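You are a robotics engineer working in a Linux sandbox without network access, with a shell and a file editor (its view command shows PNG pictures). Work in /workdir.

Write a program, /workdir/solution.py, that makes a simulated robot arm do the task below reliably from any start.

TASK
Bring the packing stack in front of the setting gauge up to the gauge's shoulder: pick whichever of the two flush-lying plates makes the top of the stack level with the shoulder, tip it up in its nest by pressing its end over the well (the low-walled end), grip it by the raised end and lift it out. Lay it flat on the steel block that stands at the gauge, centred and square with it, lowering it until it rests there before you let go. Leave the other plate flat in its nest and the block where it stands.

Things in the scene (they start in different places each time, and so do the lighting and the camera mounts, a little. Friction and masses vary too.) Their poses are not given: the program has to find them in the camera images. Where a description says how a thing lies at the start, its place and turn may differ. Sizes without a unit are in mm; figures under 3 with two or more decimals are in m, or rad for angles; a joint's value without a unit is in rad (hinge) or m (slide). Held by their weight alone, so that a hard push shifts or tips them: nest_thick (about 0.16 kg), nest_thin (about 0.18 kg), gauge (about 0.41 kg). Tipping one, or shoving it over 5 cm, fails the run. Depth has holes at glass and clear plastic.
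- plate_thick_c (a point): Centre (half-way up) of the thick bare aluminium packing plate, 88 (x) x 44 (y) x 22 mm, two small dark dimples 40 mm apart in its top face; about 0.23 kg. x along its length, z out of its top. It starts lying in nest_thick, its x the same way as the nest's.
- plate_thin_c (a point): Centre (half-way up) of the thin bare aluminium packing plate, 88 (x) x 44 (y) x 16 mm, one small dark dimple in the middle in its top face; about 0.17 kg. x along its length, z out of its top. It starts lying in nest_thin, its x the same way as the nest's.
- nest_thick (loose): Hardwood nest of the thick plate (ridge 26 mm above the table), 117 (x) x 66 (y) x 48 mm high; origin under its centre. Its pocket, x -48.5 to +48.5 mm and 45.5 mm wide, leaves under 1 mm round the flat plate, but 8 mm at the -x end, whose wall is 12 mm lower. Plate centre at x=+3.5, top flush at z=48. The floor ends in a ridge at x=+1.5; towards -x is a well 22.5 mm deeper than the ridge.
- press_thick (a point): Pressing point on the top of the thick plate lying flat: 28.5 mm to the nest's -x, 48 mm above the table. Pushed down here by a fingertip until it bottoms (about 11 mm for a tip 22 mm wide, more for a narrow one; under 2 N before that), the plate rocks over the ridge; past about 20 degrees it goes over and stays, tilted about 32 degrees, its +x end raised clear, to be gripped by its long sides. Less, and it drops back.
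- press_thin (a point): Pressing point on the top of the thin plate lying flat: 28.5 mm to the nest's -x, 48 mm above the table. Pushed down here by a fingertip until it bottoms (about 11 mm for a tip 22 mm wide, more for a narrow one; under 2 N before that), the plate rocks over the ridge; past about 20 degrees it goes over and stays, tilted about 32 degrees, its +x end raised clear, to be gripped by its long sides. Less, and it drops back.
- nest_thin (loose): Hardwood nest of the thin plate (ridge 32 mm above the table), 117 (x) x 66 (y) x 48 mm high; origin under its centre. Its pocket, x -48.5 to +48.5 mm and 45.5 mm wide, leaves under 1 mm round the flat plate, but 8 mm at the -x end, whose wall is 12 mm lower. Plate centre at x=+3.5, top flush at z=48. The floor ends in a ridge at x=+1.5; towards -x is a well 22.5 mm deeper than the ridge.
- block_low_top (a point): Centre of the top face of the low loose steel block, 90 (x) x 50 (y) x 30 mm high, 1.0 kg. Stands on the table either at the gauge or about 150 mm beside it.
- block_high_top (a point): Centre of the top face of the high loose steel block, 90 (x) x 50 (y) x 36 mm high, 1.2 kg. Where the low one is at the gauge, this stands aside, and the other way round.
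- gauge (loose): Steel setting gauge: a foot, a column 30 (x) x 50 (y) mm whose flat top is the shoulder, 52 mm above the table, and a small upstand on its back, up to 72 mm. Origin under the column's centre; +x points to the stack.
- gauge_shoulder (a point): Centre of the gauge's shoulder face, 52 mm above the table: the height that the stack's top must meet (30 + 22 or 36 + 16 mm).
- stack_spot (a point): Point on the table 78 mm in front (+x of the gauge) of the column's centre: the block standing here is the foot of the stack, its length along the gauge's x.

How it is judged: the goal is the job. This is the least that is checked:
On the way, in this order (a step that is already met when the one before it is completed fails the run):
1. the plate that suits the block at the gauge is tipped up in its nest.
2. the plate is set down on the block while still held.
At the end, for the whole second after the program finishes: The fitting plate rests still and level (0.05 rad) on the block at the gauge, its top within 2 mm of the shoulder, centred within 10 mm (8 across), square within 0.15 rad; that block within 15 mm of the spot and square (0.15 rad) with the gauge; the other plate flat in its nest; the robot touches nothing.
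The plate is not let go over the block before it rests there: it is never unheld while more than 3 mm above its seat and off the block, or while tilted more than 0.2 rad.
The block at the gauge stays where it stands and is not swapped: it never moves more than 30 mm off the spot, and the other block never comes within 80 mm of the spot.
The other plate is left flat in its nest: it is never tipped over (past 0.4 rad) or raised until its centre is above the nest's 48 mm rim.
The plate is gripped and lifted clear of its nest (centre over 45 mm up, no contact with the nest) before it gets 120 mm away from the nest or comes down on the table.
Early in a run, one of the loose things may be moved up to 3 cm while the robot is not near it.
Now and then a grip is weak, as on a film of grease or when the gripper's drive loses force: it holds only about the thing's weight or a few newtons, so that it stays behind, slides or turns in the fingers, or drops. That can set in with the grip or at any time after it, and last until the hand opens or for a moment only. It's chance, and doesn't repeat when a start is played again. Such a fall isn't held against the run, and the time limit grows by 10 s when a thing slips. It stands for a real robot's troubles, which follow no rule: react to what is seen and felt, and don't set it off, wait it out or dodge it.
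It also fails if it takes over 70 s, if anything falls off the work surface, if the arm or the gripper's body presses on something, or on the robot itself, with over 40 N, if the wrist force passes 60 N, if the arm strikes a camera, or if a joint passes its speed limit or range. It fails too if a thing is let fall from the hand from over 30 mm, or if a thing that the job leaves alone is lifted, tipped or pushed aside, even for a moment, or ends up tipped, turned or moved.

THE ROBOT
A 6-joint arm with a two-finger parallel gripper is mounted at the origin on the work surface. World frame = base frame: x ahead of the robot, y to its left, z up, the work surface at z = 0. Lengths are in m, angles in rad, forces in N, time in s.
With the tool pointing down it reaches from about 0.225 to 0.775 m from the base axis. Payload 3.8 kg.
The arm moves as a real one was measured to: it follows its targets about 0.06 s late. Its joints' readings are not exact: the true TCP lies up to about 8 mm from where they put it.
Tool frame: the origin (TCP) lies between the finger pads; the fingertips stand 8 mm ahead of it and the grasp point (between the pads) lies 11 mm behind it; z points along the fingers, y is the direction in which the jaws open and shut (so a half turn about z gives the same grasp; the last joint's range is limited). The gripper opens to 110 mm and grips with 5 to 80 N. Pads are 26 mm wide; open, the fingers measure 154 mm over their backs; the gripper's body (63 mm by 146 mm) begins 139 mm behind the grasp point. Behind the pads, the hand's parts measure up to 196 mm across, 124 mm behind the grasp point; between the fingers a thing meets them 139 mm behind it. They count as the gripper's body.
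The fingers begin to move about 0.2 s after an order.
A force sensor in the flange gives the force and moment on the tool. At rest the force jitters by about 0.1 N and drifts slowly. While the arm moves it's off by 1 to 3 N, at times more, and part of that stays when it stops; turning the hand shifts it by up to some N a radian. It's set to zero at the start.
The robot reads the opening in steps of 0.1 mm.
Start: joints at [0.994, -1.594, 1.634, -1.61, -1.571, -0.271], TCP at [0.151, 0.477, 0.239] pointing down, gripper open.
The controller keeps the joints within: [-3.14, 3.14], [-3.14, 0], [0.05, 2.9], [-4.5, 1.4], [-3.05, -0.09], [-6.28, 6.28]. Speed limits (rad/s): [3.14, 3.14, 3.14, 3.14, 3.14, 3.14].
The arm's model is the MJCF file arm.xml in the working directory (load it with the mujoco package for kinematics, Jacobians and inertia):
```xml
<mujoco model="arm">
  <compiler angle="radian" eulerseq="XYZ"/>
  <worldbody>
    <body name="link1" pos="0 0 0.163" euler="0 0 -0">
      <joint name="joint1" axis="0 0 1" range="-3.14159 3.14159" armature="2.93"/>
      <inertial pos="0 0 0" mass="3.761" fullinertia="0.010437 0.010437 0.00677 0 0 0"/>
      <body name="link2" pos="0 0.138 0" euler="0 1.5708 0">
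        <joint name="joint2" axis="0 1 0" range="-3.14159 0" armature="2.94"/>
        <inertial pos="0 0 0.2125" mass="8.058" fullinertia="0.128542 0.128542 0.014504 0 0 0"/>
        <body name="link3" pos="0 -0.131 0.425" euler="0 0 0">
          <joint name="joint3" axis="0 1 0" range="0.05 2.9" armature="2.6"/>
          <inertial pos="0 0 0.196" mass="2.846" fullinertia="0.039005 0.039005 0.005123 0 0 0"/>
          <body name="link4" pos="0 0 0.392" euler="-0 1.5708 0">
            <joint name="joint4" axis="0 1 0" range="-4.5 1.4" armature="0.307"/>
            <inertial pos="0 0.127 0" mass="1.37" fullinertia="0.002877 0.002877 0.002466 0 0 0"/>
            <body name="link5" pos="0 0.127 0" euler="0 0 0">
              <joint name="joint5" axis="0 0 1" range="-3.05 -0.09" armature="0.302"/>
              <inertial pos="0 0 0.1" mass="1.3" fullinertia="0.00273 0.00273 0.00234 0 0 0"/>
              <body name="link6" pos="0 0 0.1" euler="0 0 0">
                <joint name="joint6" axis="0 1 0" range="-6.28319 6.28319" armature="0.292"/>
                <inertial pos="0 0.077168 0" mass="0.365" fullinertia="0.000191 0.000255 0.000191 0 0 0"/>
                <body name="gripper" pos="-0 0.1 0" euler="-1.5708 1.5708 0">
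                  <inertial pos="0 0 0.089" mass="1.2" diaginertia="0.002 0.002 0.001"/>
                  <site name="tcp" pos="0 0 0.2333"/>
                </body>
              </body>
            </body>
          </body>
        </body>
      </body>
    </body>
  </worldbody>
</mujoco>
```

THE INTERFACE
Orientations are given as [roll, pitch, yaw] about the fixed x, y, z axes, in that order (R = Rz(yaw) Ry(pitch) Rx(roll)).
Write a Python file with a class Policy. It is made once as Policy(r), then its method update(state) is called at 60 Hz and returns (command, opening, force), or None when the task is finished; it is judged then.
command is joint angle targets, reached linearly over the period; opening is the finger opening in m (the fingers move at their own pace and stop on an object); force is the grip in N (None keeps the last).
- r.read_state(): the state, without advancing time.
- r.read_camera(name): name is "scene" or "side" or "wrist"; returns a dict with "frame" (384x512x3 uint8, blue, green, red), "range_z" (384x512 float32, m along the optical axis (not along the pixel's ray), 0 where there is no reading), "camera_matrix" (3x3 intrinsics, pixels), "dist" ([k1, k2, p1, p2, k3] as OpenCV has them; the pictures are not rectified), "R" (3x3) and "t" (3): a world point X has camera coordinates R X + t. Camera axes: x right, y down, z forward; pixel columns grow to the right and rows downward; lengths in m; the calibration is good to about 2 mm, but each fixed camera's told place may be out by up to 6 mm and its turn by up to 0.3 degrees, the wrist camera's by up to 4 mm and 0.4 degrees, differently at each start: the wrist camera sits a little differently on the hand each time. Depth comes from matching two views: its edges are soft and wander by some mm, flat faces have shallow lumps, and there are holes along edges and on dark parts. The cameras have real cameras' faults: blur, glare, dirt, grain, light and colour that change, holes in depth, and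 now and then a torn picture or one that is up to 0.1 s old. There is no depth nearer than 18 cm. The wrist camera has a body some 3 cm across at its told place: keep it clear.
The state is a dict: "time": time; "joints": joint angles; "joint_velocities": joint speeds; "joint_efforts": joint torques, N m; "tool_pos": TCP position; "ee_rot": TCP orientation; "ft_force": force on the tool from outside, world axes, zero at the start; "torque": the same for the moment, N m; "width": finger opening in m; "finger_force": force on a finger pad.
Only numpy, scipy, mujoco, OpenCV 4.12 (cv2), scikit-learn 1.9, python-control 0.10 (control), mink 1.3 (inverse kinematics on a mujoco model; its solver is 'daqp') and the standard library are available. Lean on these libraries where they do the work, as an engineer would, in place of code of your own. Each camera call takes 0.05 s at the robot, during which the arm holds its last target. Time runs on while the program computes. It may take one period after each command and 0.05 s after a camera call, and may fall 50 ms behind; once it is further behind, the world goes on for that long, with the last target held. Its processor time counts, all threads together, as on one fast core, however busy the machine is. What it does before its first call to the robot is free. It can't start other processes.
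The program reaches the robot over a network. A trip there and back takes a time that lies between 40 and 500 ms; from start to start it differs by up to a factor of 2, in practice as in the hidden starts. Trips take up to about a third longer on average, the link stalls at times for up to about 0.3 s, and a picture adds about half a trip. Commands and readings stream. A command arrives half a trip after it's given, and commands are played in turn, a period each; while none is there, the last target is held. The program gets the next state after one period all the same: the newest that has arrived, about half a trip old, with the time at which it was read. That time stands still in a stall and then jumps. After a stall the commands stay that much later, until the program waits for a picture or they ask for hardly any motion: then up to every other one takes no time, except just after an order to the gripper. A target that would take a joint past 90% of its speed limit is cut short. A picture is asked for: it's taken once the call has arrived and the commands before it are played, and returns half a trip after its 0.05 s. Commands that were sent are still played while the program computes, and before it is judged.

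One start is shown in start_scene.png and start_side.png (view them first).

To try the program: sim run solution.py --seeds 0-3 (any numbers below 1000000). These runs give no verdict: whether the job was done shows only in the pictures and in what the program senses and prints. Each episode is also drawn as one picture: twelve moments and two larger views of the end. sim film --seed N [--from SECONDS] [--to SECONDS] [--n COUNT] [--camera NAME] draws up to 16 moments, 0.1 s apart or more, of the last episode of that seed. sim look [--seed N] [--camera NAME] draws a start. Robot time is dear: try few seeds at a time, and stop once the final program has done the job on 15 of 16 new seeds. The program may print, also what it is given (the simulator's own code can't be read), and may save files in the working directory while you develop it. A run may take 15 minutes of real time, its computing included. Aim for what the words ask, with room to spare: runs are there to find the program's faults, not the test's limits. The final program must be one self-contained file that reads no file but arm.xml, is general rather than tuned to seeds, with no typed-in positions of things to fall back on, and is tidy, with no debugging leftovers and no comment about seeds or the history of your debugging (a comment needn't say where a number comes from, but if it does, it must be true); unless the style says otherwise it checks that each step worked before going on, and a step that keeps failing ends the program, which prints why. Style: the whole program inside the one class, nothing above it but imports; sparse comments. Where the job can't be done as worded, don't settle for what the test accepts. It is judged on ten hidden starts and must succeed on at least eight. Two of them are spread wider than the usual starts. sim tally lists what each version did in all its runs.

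```bash
cd /workdir; ls -la; sim --help; cat arm.xml | head -5; nproc
```

View /workdir/start_scene.png

View /workdir/start_side.png

```text
total 544
drwxr-xr-x  3 agent agent   4096 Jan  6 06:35 .
drwxr-xr-x 23 root  root    4096 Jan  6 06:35 ..
-rw-r--r--  1 agent agent   1907 Jan  1  1970 arm.xml
drwxr-xr-x  2 agent agent   4096 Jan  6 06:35 pics
-rw-r--r--  1 agent agent 295126 Jan  1  1970 start_scene.png
-rw-r--r--  1 agent agent 240680 Jan  1  1970 start_side.png
usage: sim [-h] {run,look,film,tally} ...

positional arguments:
  {run,look,film,tally}

options:
  -h, --help            show this help message and exit
<mujoco model="arm">
  <compiler angle="radian" eulerseq="XYZ"/>
  <worldbody>
    <body name="link1" pos="0 0 0.163" euler="0 0 -0">
      <joint name="joint1" axis="0 0 1" range="-3.14159 3.14159" armature="2.93"/>
4
```

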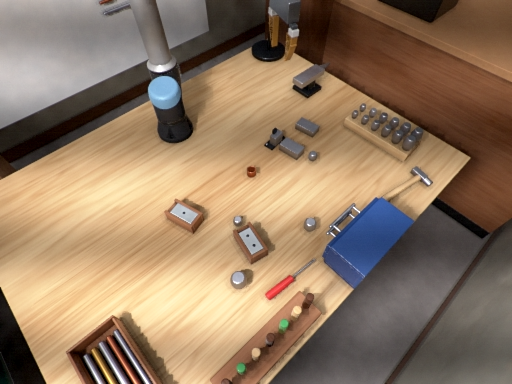

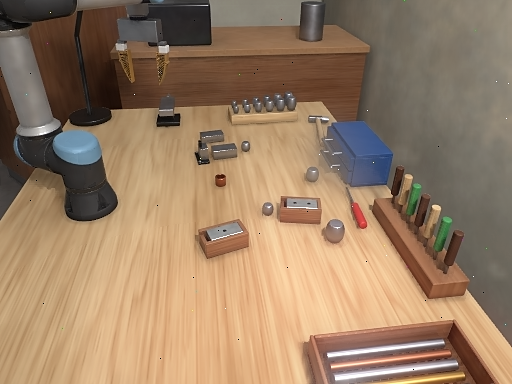

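```bash
cd /workdir; sim run --help; sim look --help; sim film --help; sim tally; ls pics; for s in 0 1 2 3 4 5; do sim look --seed $s; done; sim look --seed 0 --camera wrist; python -c "import matplotlib; print(matplotlib.__version__)"
```

```text
usage: sim run [-h] [--seeds SEEDS] [--film] program

positional arguments:
  program

options:
  -h, --help     show this help message and exit
  --seeds SEEDS
  --film
usage: sim look [-h] [--seed SEED] [--camera CAMERA]

options:
  -h, --help       show this help message and exit
  --seed SEED
  --camera CAMERA
usage: sim film [-h] [--seed SEED] [--from START] [--to STOP] [--n N]
                [--camera CAMERA]

options:
  -h, --help       show this help message and exit
  --seed SEED
  --from START
  --to STOP
  --n N
  --camera CAMERA
no runs yet
picture: /workdir/pics/look_1.png
picture: /workdir/pics/look_2.png
picture: /workdir/pics/look_3.png
picture: /workdir/pics/look_4.png
picture: /workdir/pics/look_5.png
picture: /workdir/pics/look_6.png
picture: /workdir/pics/look_7.png
3.11.2
```

```bash
cd /workdir; python -c "
import cv2,numpy as np
im=[cv2.imread(f'pics/look_{i}.png') for i in range(1,8)]
print([i.shape for i in im])
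cv2.imwrite('m.png',np.vstack([np.hstack(im[:3]),np.hstack(im[3:6])]))
"
```

View /workdir/m.png

View /workdir/pics/look_7.png

```text
[(384, 512, 3), (384, 512, 3), (384, 512, 3), (384, 512, 3), (384, 512, 3), (384, 512, 3), (384, 512, 3)]
```

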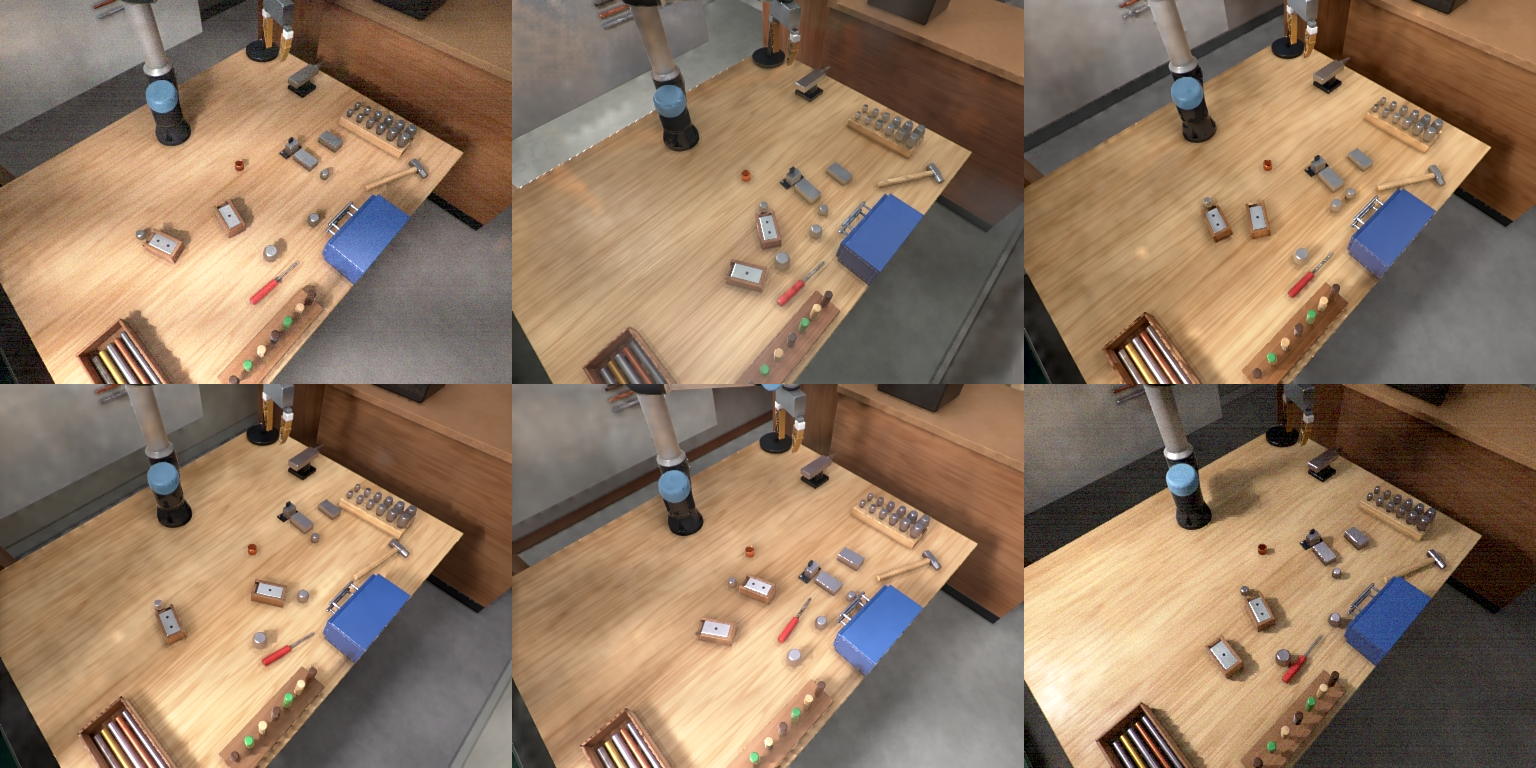

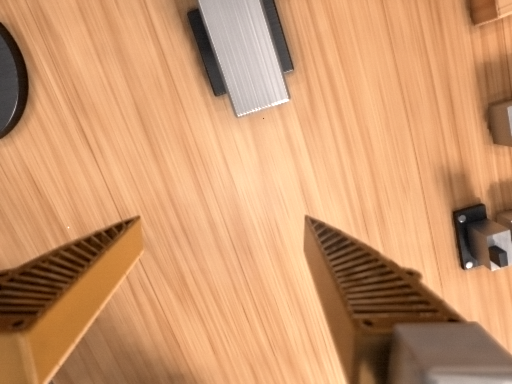

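```bash
cd /workdir; mkdir -p data; cat > c0.py <<'E'
import numpy as np, pickle, time, os
class Policy:
    def __init__(s,r):
        s.r=r; s.n=0
    def update(s,st):
        d={'st':st}
        for c in ['scene','side','wrist']:
            d[c]=s.r.read_camera(c); print(c,s.r.read_state()['time'])
        k=len([f for f in os.listdir('data') if f.startswith('a')])
        pickle.dump(d,open(f'data/a{k}.pkl','wb'))
        print(st)
        return None
E
sim run c0.py --seeds 0-1; ls data; python -c "
import pickle,numpy as np
from scipy.spatial.transform import Rotation as Ro
np.set_printoptions(precision=4,suppress=True)
for k in (0,1):
  d=pickle.load(open(f'data/a{k}.pkl','rb'))
  for c in ['scene','side','wrist']:
    x=d[c]; print(c,x.keys(),x['camera_matrix'],x['dist'],-x['R'].T@x['t'],x['R'],sep='\n')
  Rt=Ro.from_euler('xyz',d['st']['ee_rot']).as_matrix()
  print(Rt, Rt.T@(-x['R'].T@x['t']-d['st']['tool_pos']), Rt.T@x['R'].T,sep='\n')
"
```

```text
seed 0: ran (2.69 s, 0.08 s of it while the program computed)
  peaks (forces smoothed over 0.04 s; joint_speed as a share of its limit): {'wrist_N': 0.03, 'joint_speed': 0.0}
  printed:
    scene 0.3833
    side 0.8083
    wrist 1.2417
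    {'time': 0.0, 'joints': array([ 0.993684, -1.594308,  1.633824, -1.610292, -1.5708  , -0.271332]), 'joint_velocities': array([ 0.00151669, -0.00073704, -0.00296843, -0.00151367, -0.00231758,
           -0.00063185]), 'joint_efforts': array([ 2.73517974e-02, -2.33848709e+01, -2.45342844e+01, -2.83134930e+00,
           -8.99555238e-04,  1.33728544e-02]), 'tool_pos': array([0.1505196 , 0.47679161, 0.23909426]), 'ee_rot': array([ 3.14159074e+00, -2.05676080e-05, -1.87657665e+00]), 'ft_force': array([0., 0., 0.]), 'torque': array([-3.53822738e-05, -4.97839896e-04,  3.01148531e-04]), 'finger_force': 0.0, 'width': 0.110502}
seed 1: ran (2.98 s, 0.12 s of it while the program computed)
  peaks (forces smoothed over 0.04 s; joint_speed as a share of its limit): {'wrist_N': 0.03, 'joint_speed': 0.0}
  printed:
    scene 0.4583
    side 0.9417
    wrist 1.5417
    {'time': 0.0, 'joints': array([ 0.993708, -1.594296,  1.6338  , -1.610316, -1.5708  , -0.271296]), 'joint_velocities': array([-0.00055003,  0.00071985, -0.00252763, -0.0003942 ,  0.00343345,
            0.00197588]), 'joint_efforts': array([  0.03459794, -23.42868825, -24.5177462 ,  -2.82638693,
             0.03602517,   0.03112392]), 'tool_pos': array([0.15051758, 0.47680971, 0.23910268]), 'ee_rot': array([-3.14158491e+00,  1.41156018e-05, -1.87658865e+00]), 'ft_force': array([0., 0., 0.]), 'torque': array([0.00577025, 0.00384661, 0.00217429]), 'finger_force': 0.0, 'width': 0.110502}
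2 run
a0.pkl
a1.pkl
scene
dict_keys(['frame', 'range_z', 'camera_matrix', 'dist', 'R', 't'])
[[312.56    0.    259.212]
 [  0.    312.12  193.892]
 [  0.      0.      1.   ]]
[-0.0551  0.0623 -0.0006  0.0009 -0.0206]
[ 0.9429 -0.4185  1.0009]
[[ 0.7084  0.7058  0.0014]
 [ 0.5918 -0.5929 -0.5462]
 [-0.3846  0.3878 -0.8377]]
side
dict_keys(['frame', 'range_z', 'camera_matrix', 'dist', 'R', 't'])
[[395.352   0.    253.036]
 [  0.    395.352 173.66 ]
 [  0.      0.      1.   ]]
[0. 0. 0. 0. 0.]
[ 0.3467 -1.0389  0.6736]
[[ 0.9865 -0.1637  0.008 ]
 [-0.075  -0.4947 -0.8658]
 [ 0.1457  0.8535 -0.5003]]
wrist
dict_keys(['frame', 'range_z', 'camera_matrix', 'dist', 'R', 't'])
[[347.328    0.     255.5   ]
 [  0.     348.3413 191.5   ]
 [  0.       0.       1.    ]]
[-0.0809  0.06    0.      0.      0.    ]
[0.1993 0.5498 0.4523]
[[ 0.9539 -0.3    -0.0004]
 [-0.2903 -0.9234  0.2511]
 [-0.0757 -0.2395 -0.968 ]]
[[-0.301  -0.9536 -0.    ]
 [-0.9536  0.301  -0.    ]
 [ 0.      0.     -1.    ]]
[-0.0843 -0.0245 -0.2132]
[[-0.0011  0.968   0.2511]
 [-1.     -0.0012  0.0001]
 [ 0.0004 -0.2511  0.968 ]]
scene
dict_keys(['frame', 'range_z', 'camera_matrix', 'dist', 'R', 't'])
[[312.56    0.    259.212]
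 [  0.    312.12  193.892]
 [  0.      0.      1.   ]]
[-0.0551  0.0623 -0.0006  0.0009 -0.0206]
[ 0.9457 -0.4399  0.9625]
[[ 0.7261  0.6875  0.0066]
 [ 0.5657 -0.5919 -0.5742]
 [-0.3909  0.4206 -0.8187]]
side
dict_keys(['frame', 'range_z', 'camera_matrix', 'dist', 'R', 't'])
[[395.352   0.    253.036]
 [  0.    395.352 173.66 ]
 [  0.      0.      1.   ]]
[0. 0. 0. 0. 0.]
[ 0.3462 -1.0246  0.688 ]
[[ 0.9831 -0.1812 -0.024 ]
 [-0.113  -0.4996 -0.8589]
 [ 0.1437  0.8471 -0.5117]]
wrist
dict_keys(['frame', 'range_z', 'camera_matrix', 'dist', 'R', 't'])
[[347.328    0.     255.5   ]
 [  0.     348.3413 191.5   ]
 [  0.       0.       1.    ]]
[-0.0809  0.06    0.      0.      0.    ]
[0.1993 0.5498 0.4523]
[[ 0.9539 -0.3    -0.0004]
 [-0.2903 -0.9234  0.2511]
 [-0.0757 -0.2395 -0.968 ]]
[[-0.301  -0.9536  0.    ]
 [-0.9536  0.301   0.    ]
 [-0.     -0.     -1.    ]]
[-0.0843 -0.0246 -0.2132]
[[-0.0011  0.968   0.2511]
 [-1.     -0.0012  0.0001]
 [ 0.0004 -0.2511  0.968 ]]
```

```bash
cd /workdir; cat > lib.py <<'E'
import numpy as np, cv2, pickle
def cloud(x):
    h,w=x['range_z'].shape
    uv=np.stack(np.meshgrid(np.arange(w),np.arange(h)),-1).reshape(-1,1,2).astype(np.float32)
    n=cv2.undistortPoints(uv,np.array(x['camera_matrix']),np.array(x['dist'])).reshape(h,w,2)
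    z=x['range_z']
    P=np.dstack([n*z[...,None],z])
    W=(P-x['t'])@x['R']
    W[z<=0]=np.nan
    return W
E
python -c "
from lib import *
import matplotlib; matplotlib.use('agg'); import matplotlib.pyplot as p
d=pickle.load(open('data/a0.pkl','rb'))
f,a=p.subplots(2,3,figsize=(21,13))
for i,c in enumerate(['scene','side','wrist']):
  W=cloud(d[c]); a[0,i].imshow(W[...,2],vmin=-.01,vmax=.07,cmap='turbo')
  P=W.reshape(-1,3); P=P[np.isfinite(P[:,0])]; P=P[np.argsort(P[:,2])]; P=P[P[:,2]<.15]
  a[1,i].scatter(P[:,0],P[:,1],c=P[:,2],s=3,vmin=-.01,vmax=.07,cmap='turbo'); a[1,i].axis([0,.9,-.55,.65]); a[1,i].set_aspect(1)
p.tight_layout();p.savefig('m.png',dpi=85)
"
```

View /workdir/m.png

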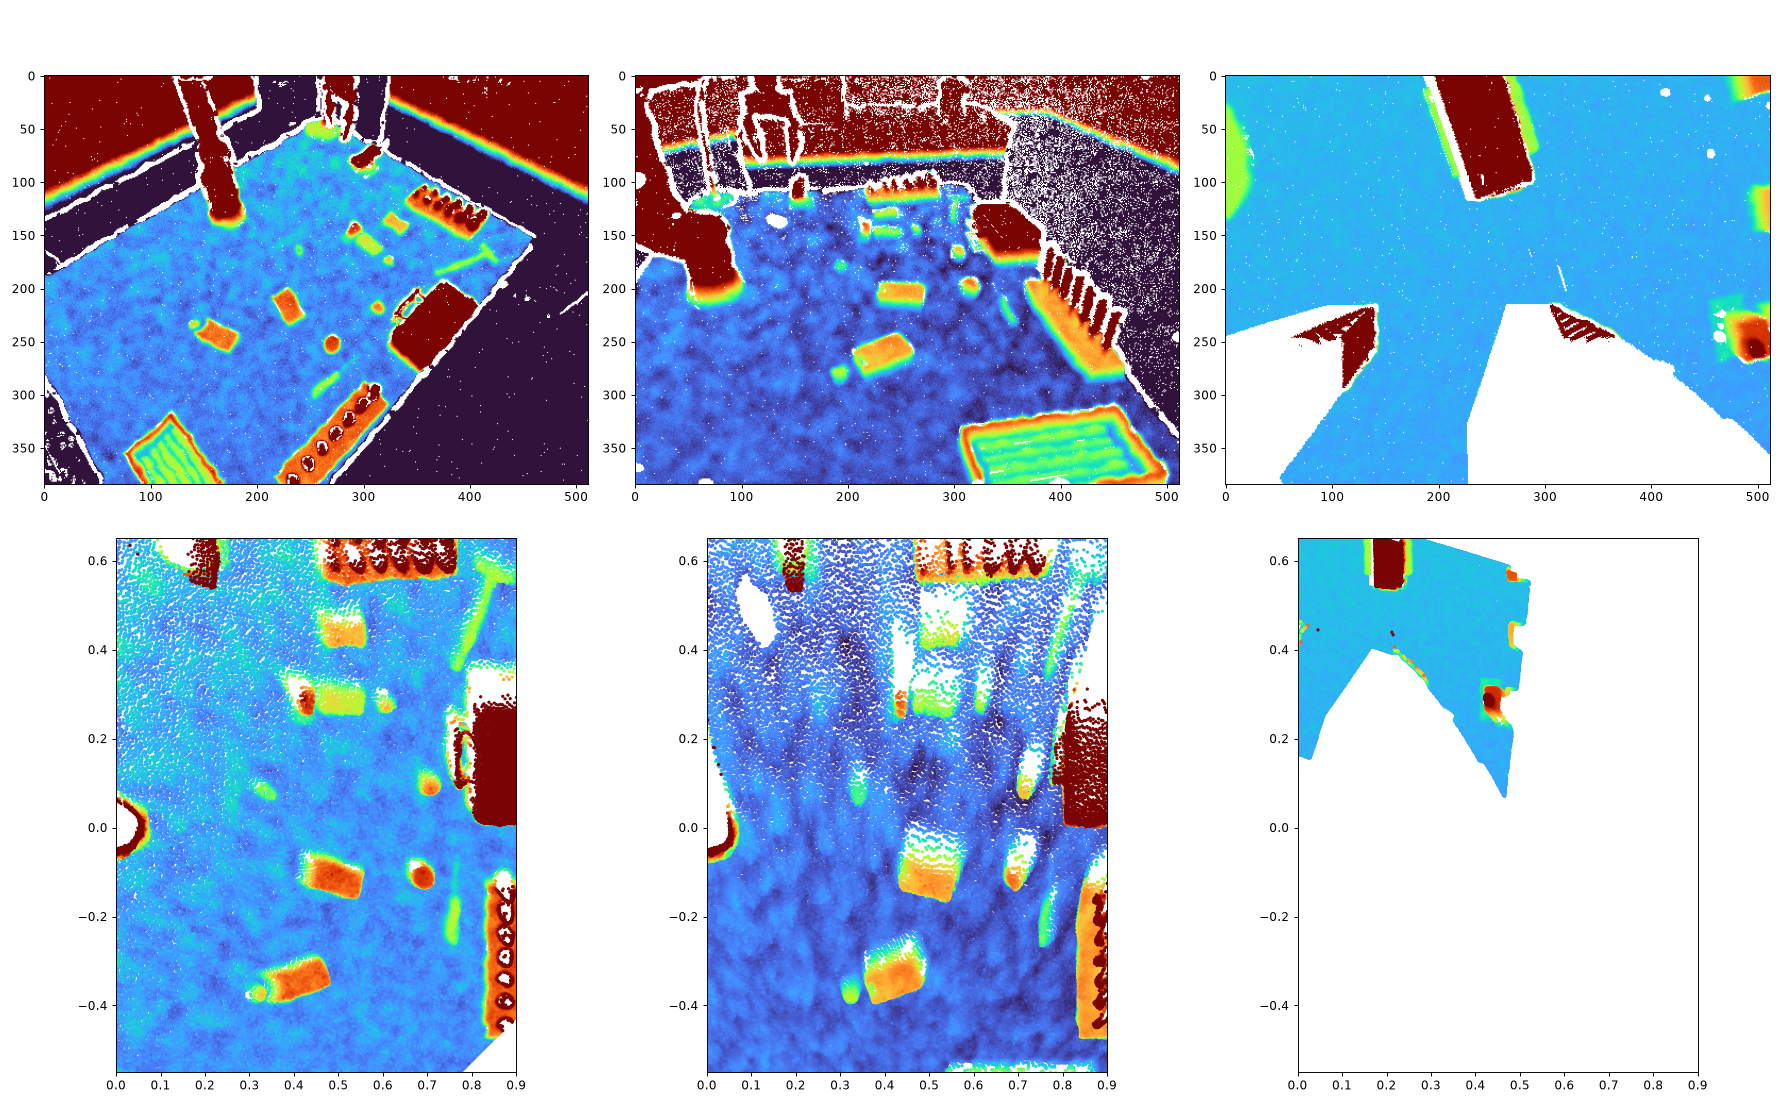

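```bash
cd /workdir; sed -i 's/print(st)//; s/; print(c,s.r.read_state()\[.time.\])//' c0.py; sim run c0.py --seeds 2-9 | grep seed; cat > t1.py <<'E'
from lib import *
import matplotlib; matplotlib.use('agg'); import matplotlib.pyplot as p
f,a=p.subplots(2,5,figsize=(22,12))
for k,ax in enumerate(a.flat):
  d=pickle.load(open(f'data/a{k}.pkl','rb'))
  P=cloud(d['scene']).reshape(-1,3); P=P[np.isfinite(P[:,0])]; P=P[np.argsort(P[:,2])]; P=P[P[:,2]<.15]
  ax.scatter(P[:,0],P[:,1],c=P[:,2],s=3,vmin=-.01,vmax=.07,cmap='turbo'); ax.axis([0.1,.9,-.6,.65]); ax.set_aspect(1)
p.tight_layout();p.savefig('m.png',dpi=85)
ims=[cv2.resize(pickle.load(open(f'data/a{k}.pkl','rb'))['wrist']['frame'][180:330,70:400],None,fx=1.8,fy=1.8,interpolation=cv2.INTER_CUBIC) for k in range(9)]
cv2.imwrite('m2.png',np.vstack([np.hstack(ims[i:i+3]) for i in (0,3,6)]))
E
python t1.py
```

View /workdir/m.png

View /workdir/m2.png

```text
seed 2: ran (2.94 s)
seed 3: ran (2.96 s)
seed 4: ran (2.77 s)
seed 5: ran (2.95 s)
seed 6: ran (2.43 s, 0.12 s of it while the program computed)
seed 7: ran (2.61 s, 0.1 s of it while the program computed)
seed 8: ran (3.16 s, 0.21 s of it while the program computed)
seed 9: ran (2.66 s)
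```

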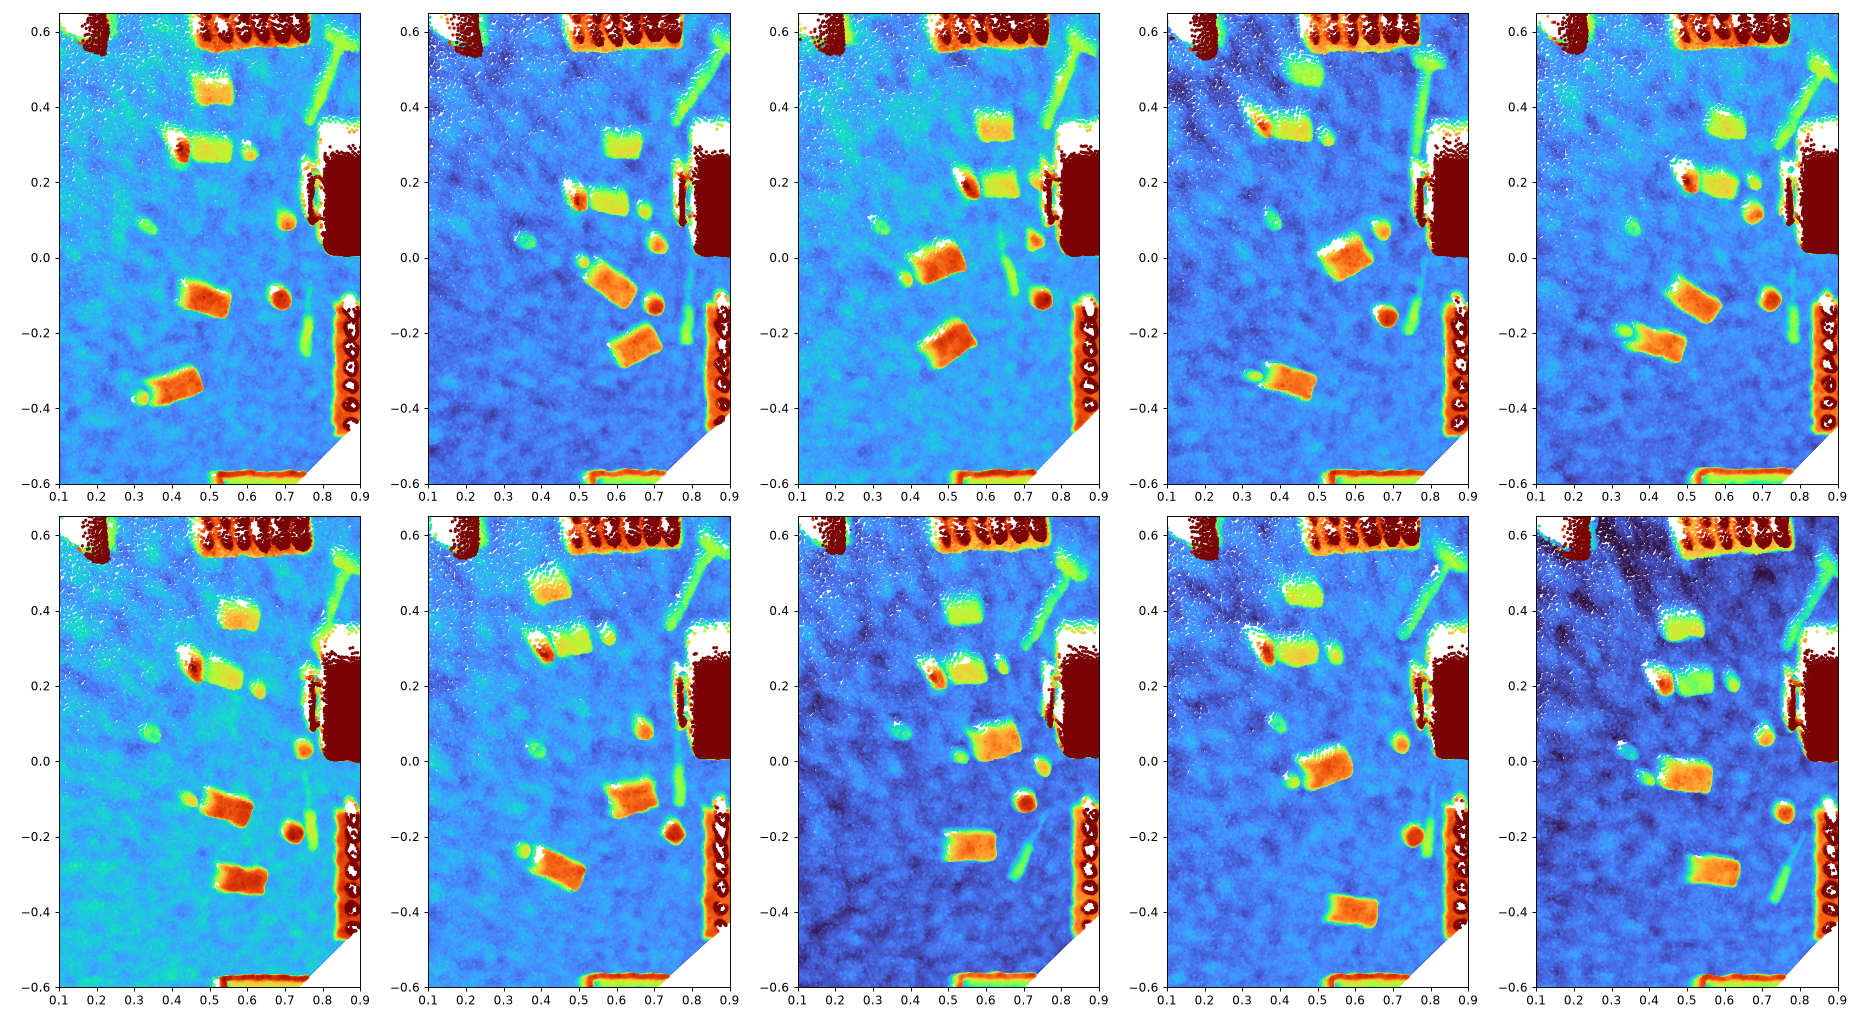

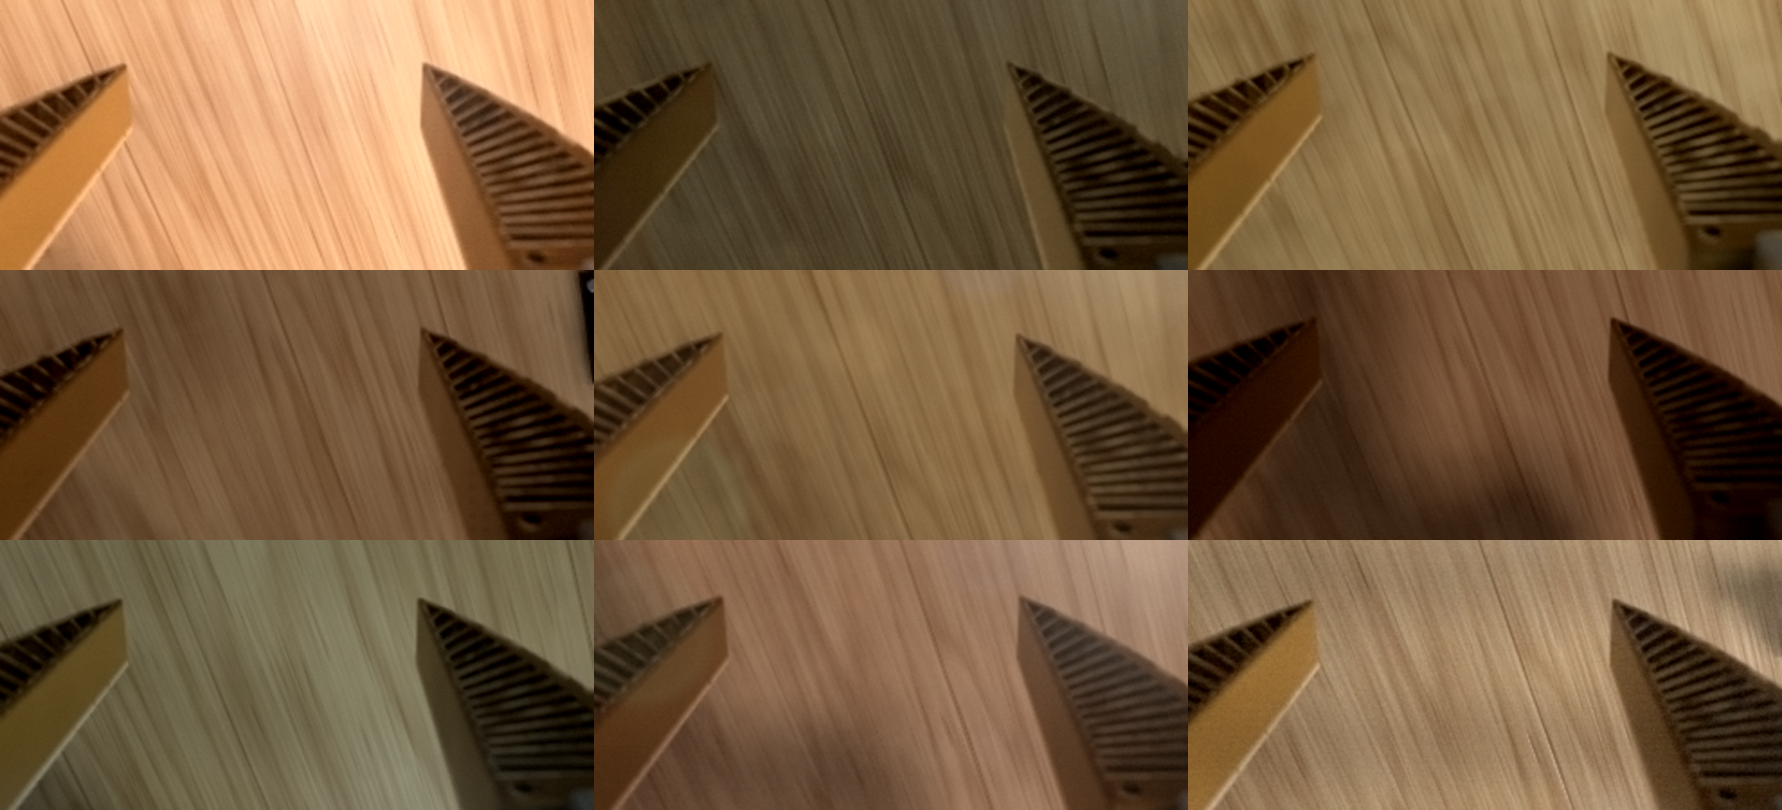

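```bash
cd /workdir; cat > base.py <<'E'
import cv2
import mink
import mujoco
import numpy as np
from scipy.spatial.transform import Rotation, Slerp


class Policy:
    DT = 1 / 60
    def __init__(self, r):
        cv2.setNumThreads(1)
        self.r = r
        self.model = mujoco.MjModel.from_xml_path("arm.xml")
        self.config = mink.Configuration(self.model)
        self.task = mink.FrameTask("tcp", "site", 1.0, 0.3, lm_damping=1e-3)
        self.limits = [mink.ConfigurationLimit(self.model)]
        self.rays = {}
        self.q = None
        self.opening, self.force = 0.11, 40.0
        self.job = self.run()

    def update(self, state):
        self.state = state
        if self.q is None:
            self.q = np.array(state["joints"])
            self.p, self.R = self.fk(self.q)
        try:
            next(self.job)
        except StopIteration:
            return None
        return self.q.copy(), self.opening, self.force

    def fk(self, q):
        self.config.update(q)
        T = self.config.get_transform_frame_to_world("tcp", "site")
        return T.translation().copy(), T.rotation().as_matrix()

    def ik(self, p, R, q, steps=2):
        self.config.update(q)
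        self.task.set_target(mink.SE3.from_rotation_and_translation(mink.SO3.from_matrix(R), p))
        for _ in range(steps):
            v = mink.solve_ik(self.config, [self.task], 1.0, "daqp", 1e-7, limits=self.limits)
            self.config.integrate_inplace(v, 1.0)
        return self.config.q

    def aim(self, p, R):
        self.q = self.ik(p, R, self.q)
        self.p, self.R = np.array(p), R

    @staticmethod
    def frame(yaw, lean=0.0):
        return Rotation.from_euler("ZYX", [yaw, lean, np.pi]).as_matrix()

    def move(self, p, R=None, speed=0.35, turn=1.2):
        R = self.R if R is None else R
        p0, R0 = self.p, self.R
        w = Rotation.from_matrix(R @ R0.T).as_rotvec()
        d = np.linalg.norm(p - p0)
        T = max(d / speed, np.linalg.norm(w) / turn, 2 * np.sqrt(d), 0.9 * np.sqrt(np.linalg.norm(w)), 0.2)
        n = int(T / self.DT)
        for i in range(1, n + 1):
            s = i / n
            s = s ** 3 * (10 - 15 * s + 6 * s * s)
            self.aim(p0 + s * (p - p0), Rotation.from_rotvec(s * w).as_matrix() @ R0)
            yield

    def wait(self, t):
        for _ in range(int(t / self.DT)):
            yield

    def shoot(self, name):
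        cam = dict(self.r.read_camera(name))
        for k in ("camera_matrix", "dist", "R", "t"):
            cam[k] = np.array(cam[k], float)
        cam["name"] = name
        return cam

    def cloud(self, cam):
        z = cam["range_z"]
        if cam["name"] not in self.rays:
            uv = np.mgrid[:z.shape[0], :z.shape[1]][::-1].reshape(2, -1).T.astype(np.float32)
            xy = cv2.undistortPoints(uv[:, None], cam["camera_matrix"], cam["dist"]).reshape(*z.shape, 2)
            self.rays[cam["name"]] = np.dstack([xy, np.ones_like(z)])
        P = self.rays[cam["name"]] * np.where(z > 0, z, np.nan)[..., None]
        return (P - cam["t"].astype(np.float32)) @ cam["R"].astype(np.float32)

    @staticmethod
    def table_plane(P):
        P = P[::5, ::5].reshape(-1, 3)
        P = P[(np.abs(P[:, 2]) < 0.025) & (P[:, 0] > 0.1) & (np.abs(P[:, 1]) < 0.65)].astype(float)
        A = np.c_[P[:, :2], np.ones(len(P))]
        c = np.array([0, 0, np.median(P[:, 2])])
        for tol in (0.01, 0.006, 0.004, 0.003):
            k = np.abs(A @ c - P[:, 2]) < tol
            c = np.linalg.lstsq(A[k], P[k, 2], rcond=None)[0]
        return c

    @staticmethod
    def project(cam, X):
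        C = X @ cam["R"].T + cam["t"]
        x, y = C[..., 0] / C[..., 2], C[..., 1] / C[..., 2]
        k1, k2, p1, p2, k3 = cam["dist"]
        r2 = x * x + y * y
        g = 1 + r2 * (k1 + r2 * (k2 + r2 * k3))
        K = cam["camera_matrix"]
        u = K[0, 0] * (x * g + 2 * p1 * x * y + p2 * (r2 + 2 * x * x)) + K[0, 2]
        v = K[1, 1] * (y * g + p1 * (r2 + 2 * y * y) + 2 * p2 * x * y) + K[1, 2]
        return u.astype(np.float32), v.astype(np.float32)

    def height_view(self, cam, lo, hi, step, h):
        x, y = np.meshgrid(np.arange(lo[0], hi[0], step), np.arange(lo[1], hi[1], step))
        a, b, c = cam["table"]
        u, v = self.project(cam, np.dstack([x, y, h + a * x + b * y + c]))
        return cv2.remap(cam["height"], u, v, cv2.INTER_NEAREST, borderValue=float("nan"))

    def level(self, cam):
        P = cam["points"] = self.cloud(cam)
        a, b, c = cam["table"] = self.table_plane(P)
        cam["height"] = (P[..., 2] - a * P[..., 0] - b * P[..., 1] - c).astype(np.float32)
        return cam

    def find_boxes(self, cam, lo, hi, size, h, count, step=0.004, tol=0.009):
        H = self.height_view(cam, lo, hi, step, h)
        top = np.nan_to_num(np.clip(1.5 - np.abs(H - h) / tol, 0, 1), nan=0.3).astype(np.float32)
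        high = np.nan_to_num(np.clip(1.5 + (H - h) / tol, 0, 1), nan=0.3).astype(np.float32)
        n = int((np.hypot(*size) / 2 + 0.02) / step)
        y, x = np.mgrid[-n:n + 1, -n:n + 1] * step
        yaws = np.arange(-np.pi / 2, np.pi / 2, np.pi / 24)
        scores = []
        for yaw in yaws:
            c, s = np.cos(yaw), np.sin(yaw)
            d = np.maximum(np.abs(c * x + s * y) - size[0] / 2, np.abs(c * y - s * x) - size[1] / 2)
            inner, ring = np.float32(d < -0.002), np.float32((d > 0.002) & (d < 0.016))
            scores.append(cv2.filter2D(top, -1, inner / inner.sum()) - cv2.filter2D(high, -1, ring / ring.sum()))
        scores = np.array(scores)
        best, which = scores.max(0), scores.argmax(0)
        found = []
        for _ in range(count):
            i, j = np.unravel_index(best.argmax(), best.shape)
            found.append((np.array([lo[0] + j * step, lo[1] + i * step, yaws[which[i, j]]]), float(best[i, j])))
            cv2.circle(best, (int(j), int(i)), int(0.06 / step), -1, -1)
        return found

    def survey(self, cam):
        lo, hi = (0.12, -0.65), (0.85, 0.65)
        nests = self.find_boxes(cam, lo, hi, (0.11, 0.066), 0.048, 4)
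        blocks = self.find_boxes(cam, lo, hi, (0.09, 0.05), 0.032, 4, tol=0.007)
        out = []
        for b, sc in blocks:
            for yaw in (b[2], b[2] + np.pi):
                g = b[:2] - 0.078 * np.array([np.cos(yaw), np.sin(yaw)])
                H = self.height_view(cam, g - 0.012, g + 0.013, 0.004, 0.056)
                out.append((sc + np.mean((H > 0.044) & (H < 0.08)), np.r_[b[:2], yaw]))
        out.sort(key=lambda t: -t[0])
        return nests, blocks, out
E
cat > t2.py <<'E'
from lib import *
from base import Policy
import time
np.set_printoptions(precision=3,suppress=True)
p=Policy(None)
for k in range(10):
  cam=pickle.load(open(f'data/a{k}.pkl','rb'))['scene']; cam['name']='scene'
  t=time.time(); n,b,o=p.survey(p.level(cam)); print(k,time.time()-t)
  print('  ',[(x,round(s,2)) for x,s in n]);print('  ',[round(s,2) for x,s in b],[(round(s,2),x) for s,x in o[:2]])
E
python t2.py | sed 's/array//g;s/np.float64//g'
```

```text
Traceback (most recent call last):
  File "/workdir/t2.py", line 5, in <module>
    p=Policy(None)
  File "/workdir/base.py", line 20, in __init__
    self.job = self.run()
               ^^^^^^^^
AttributeError: 'Policy' object has no attribute 'run'
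```

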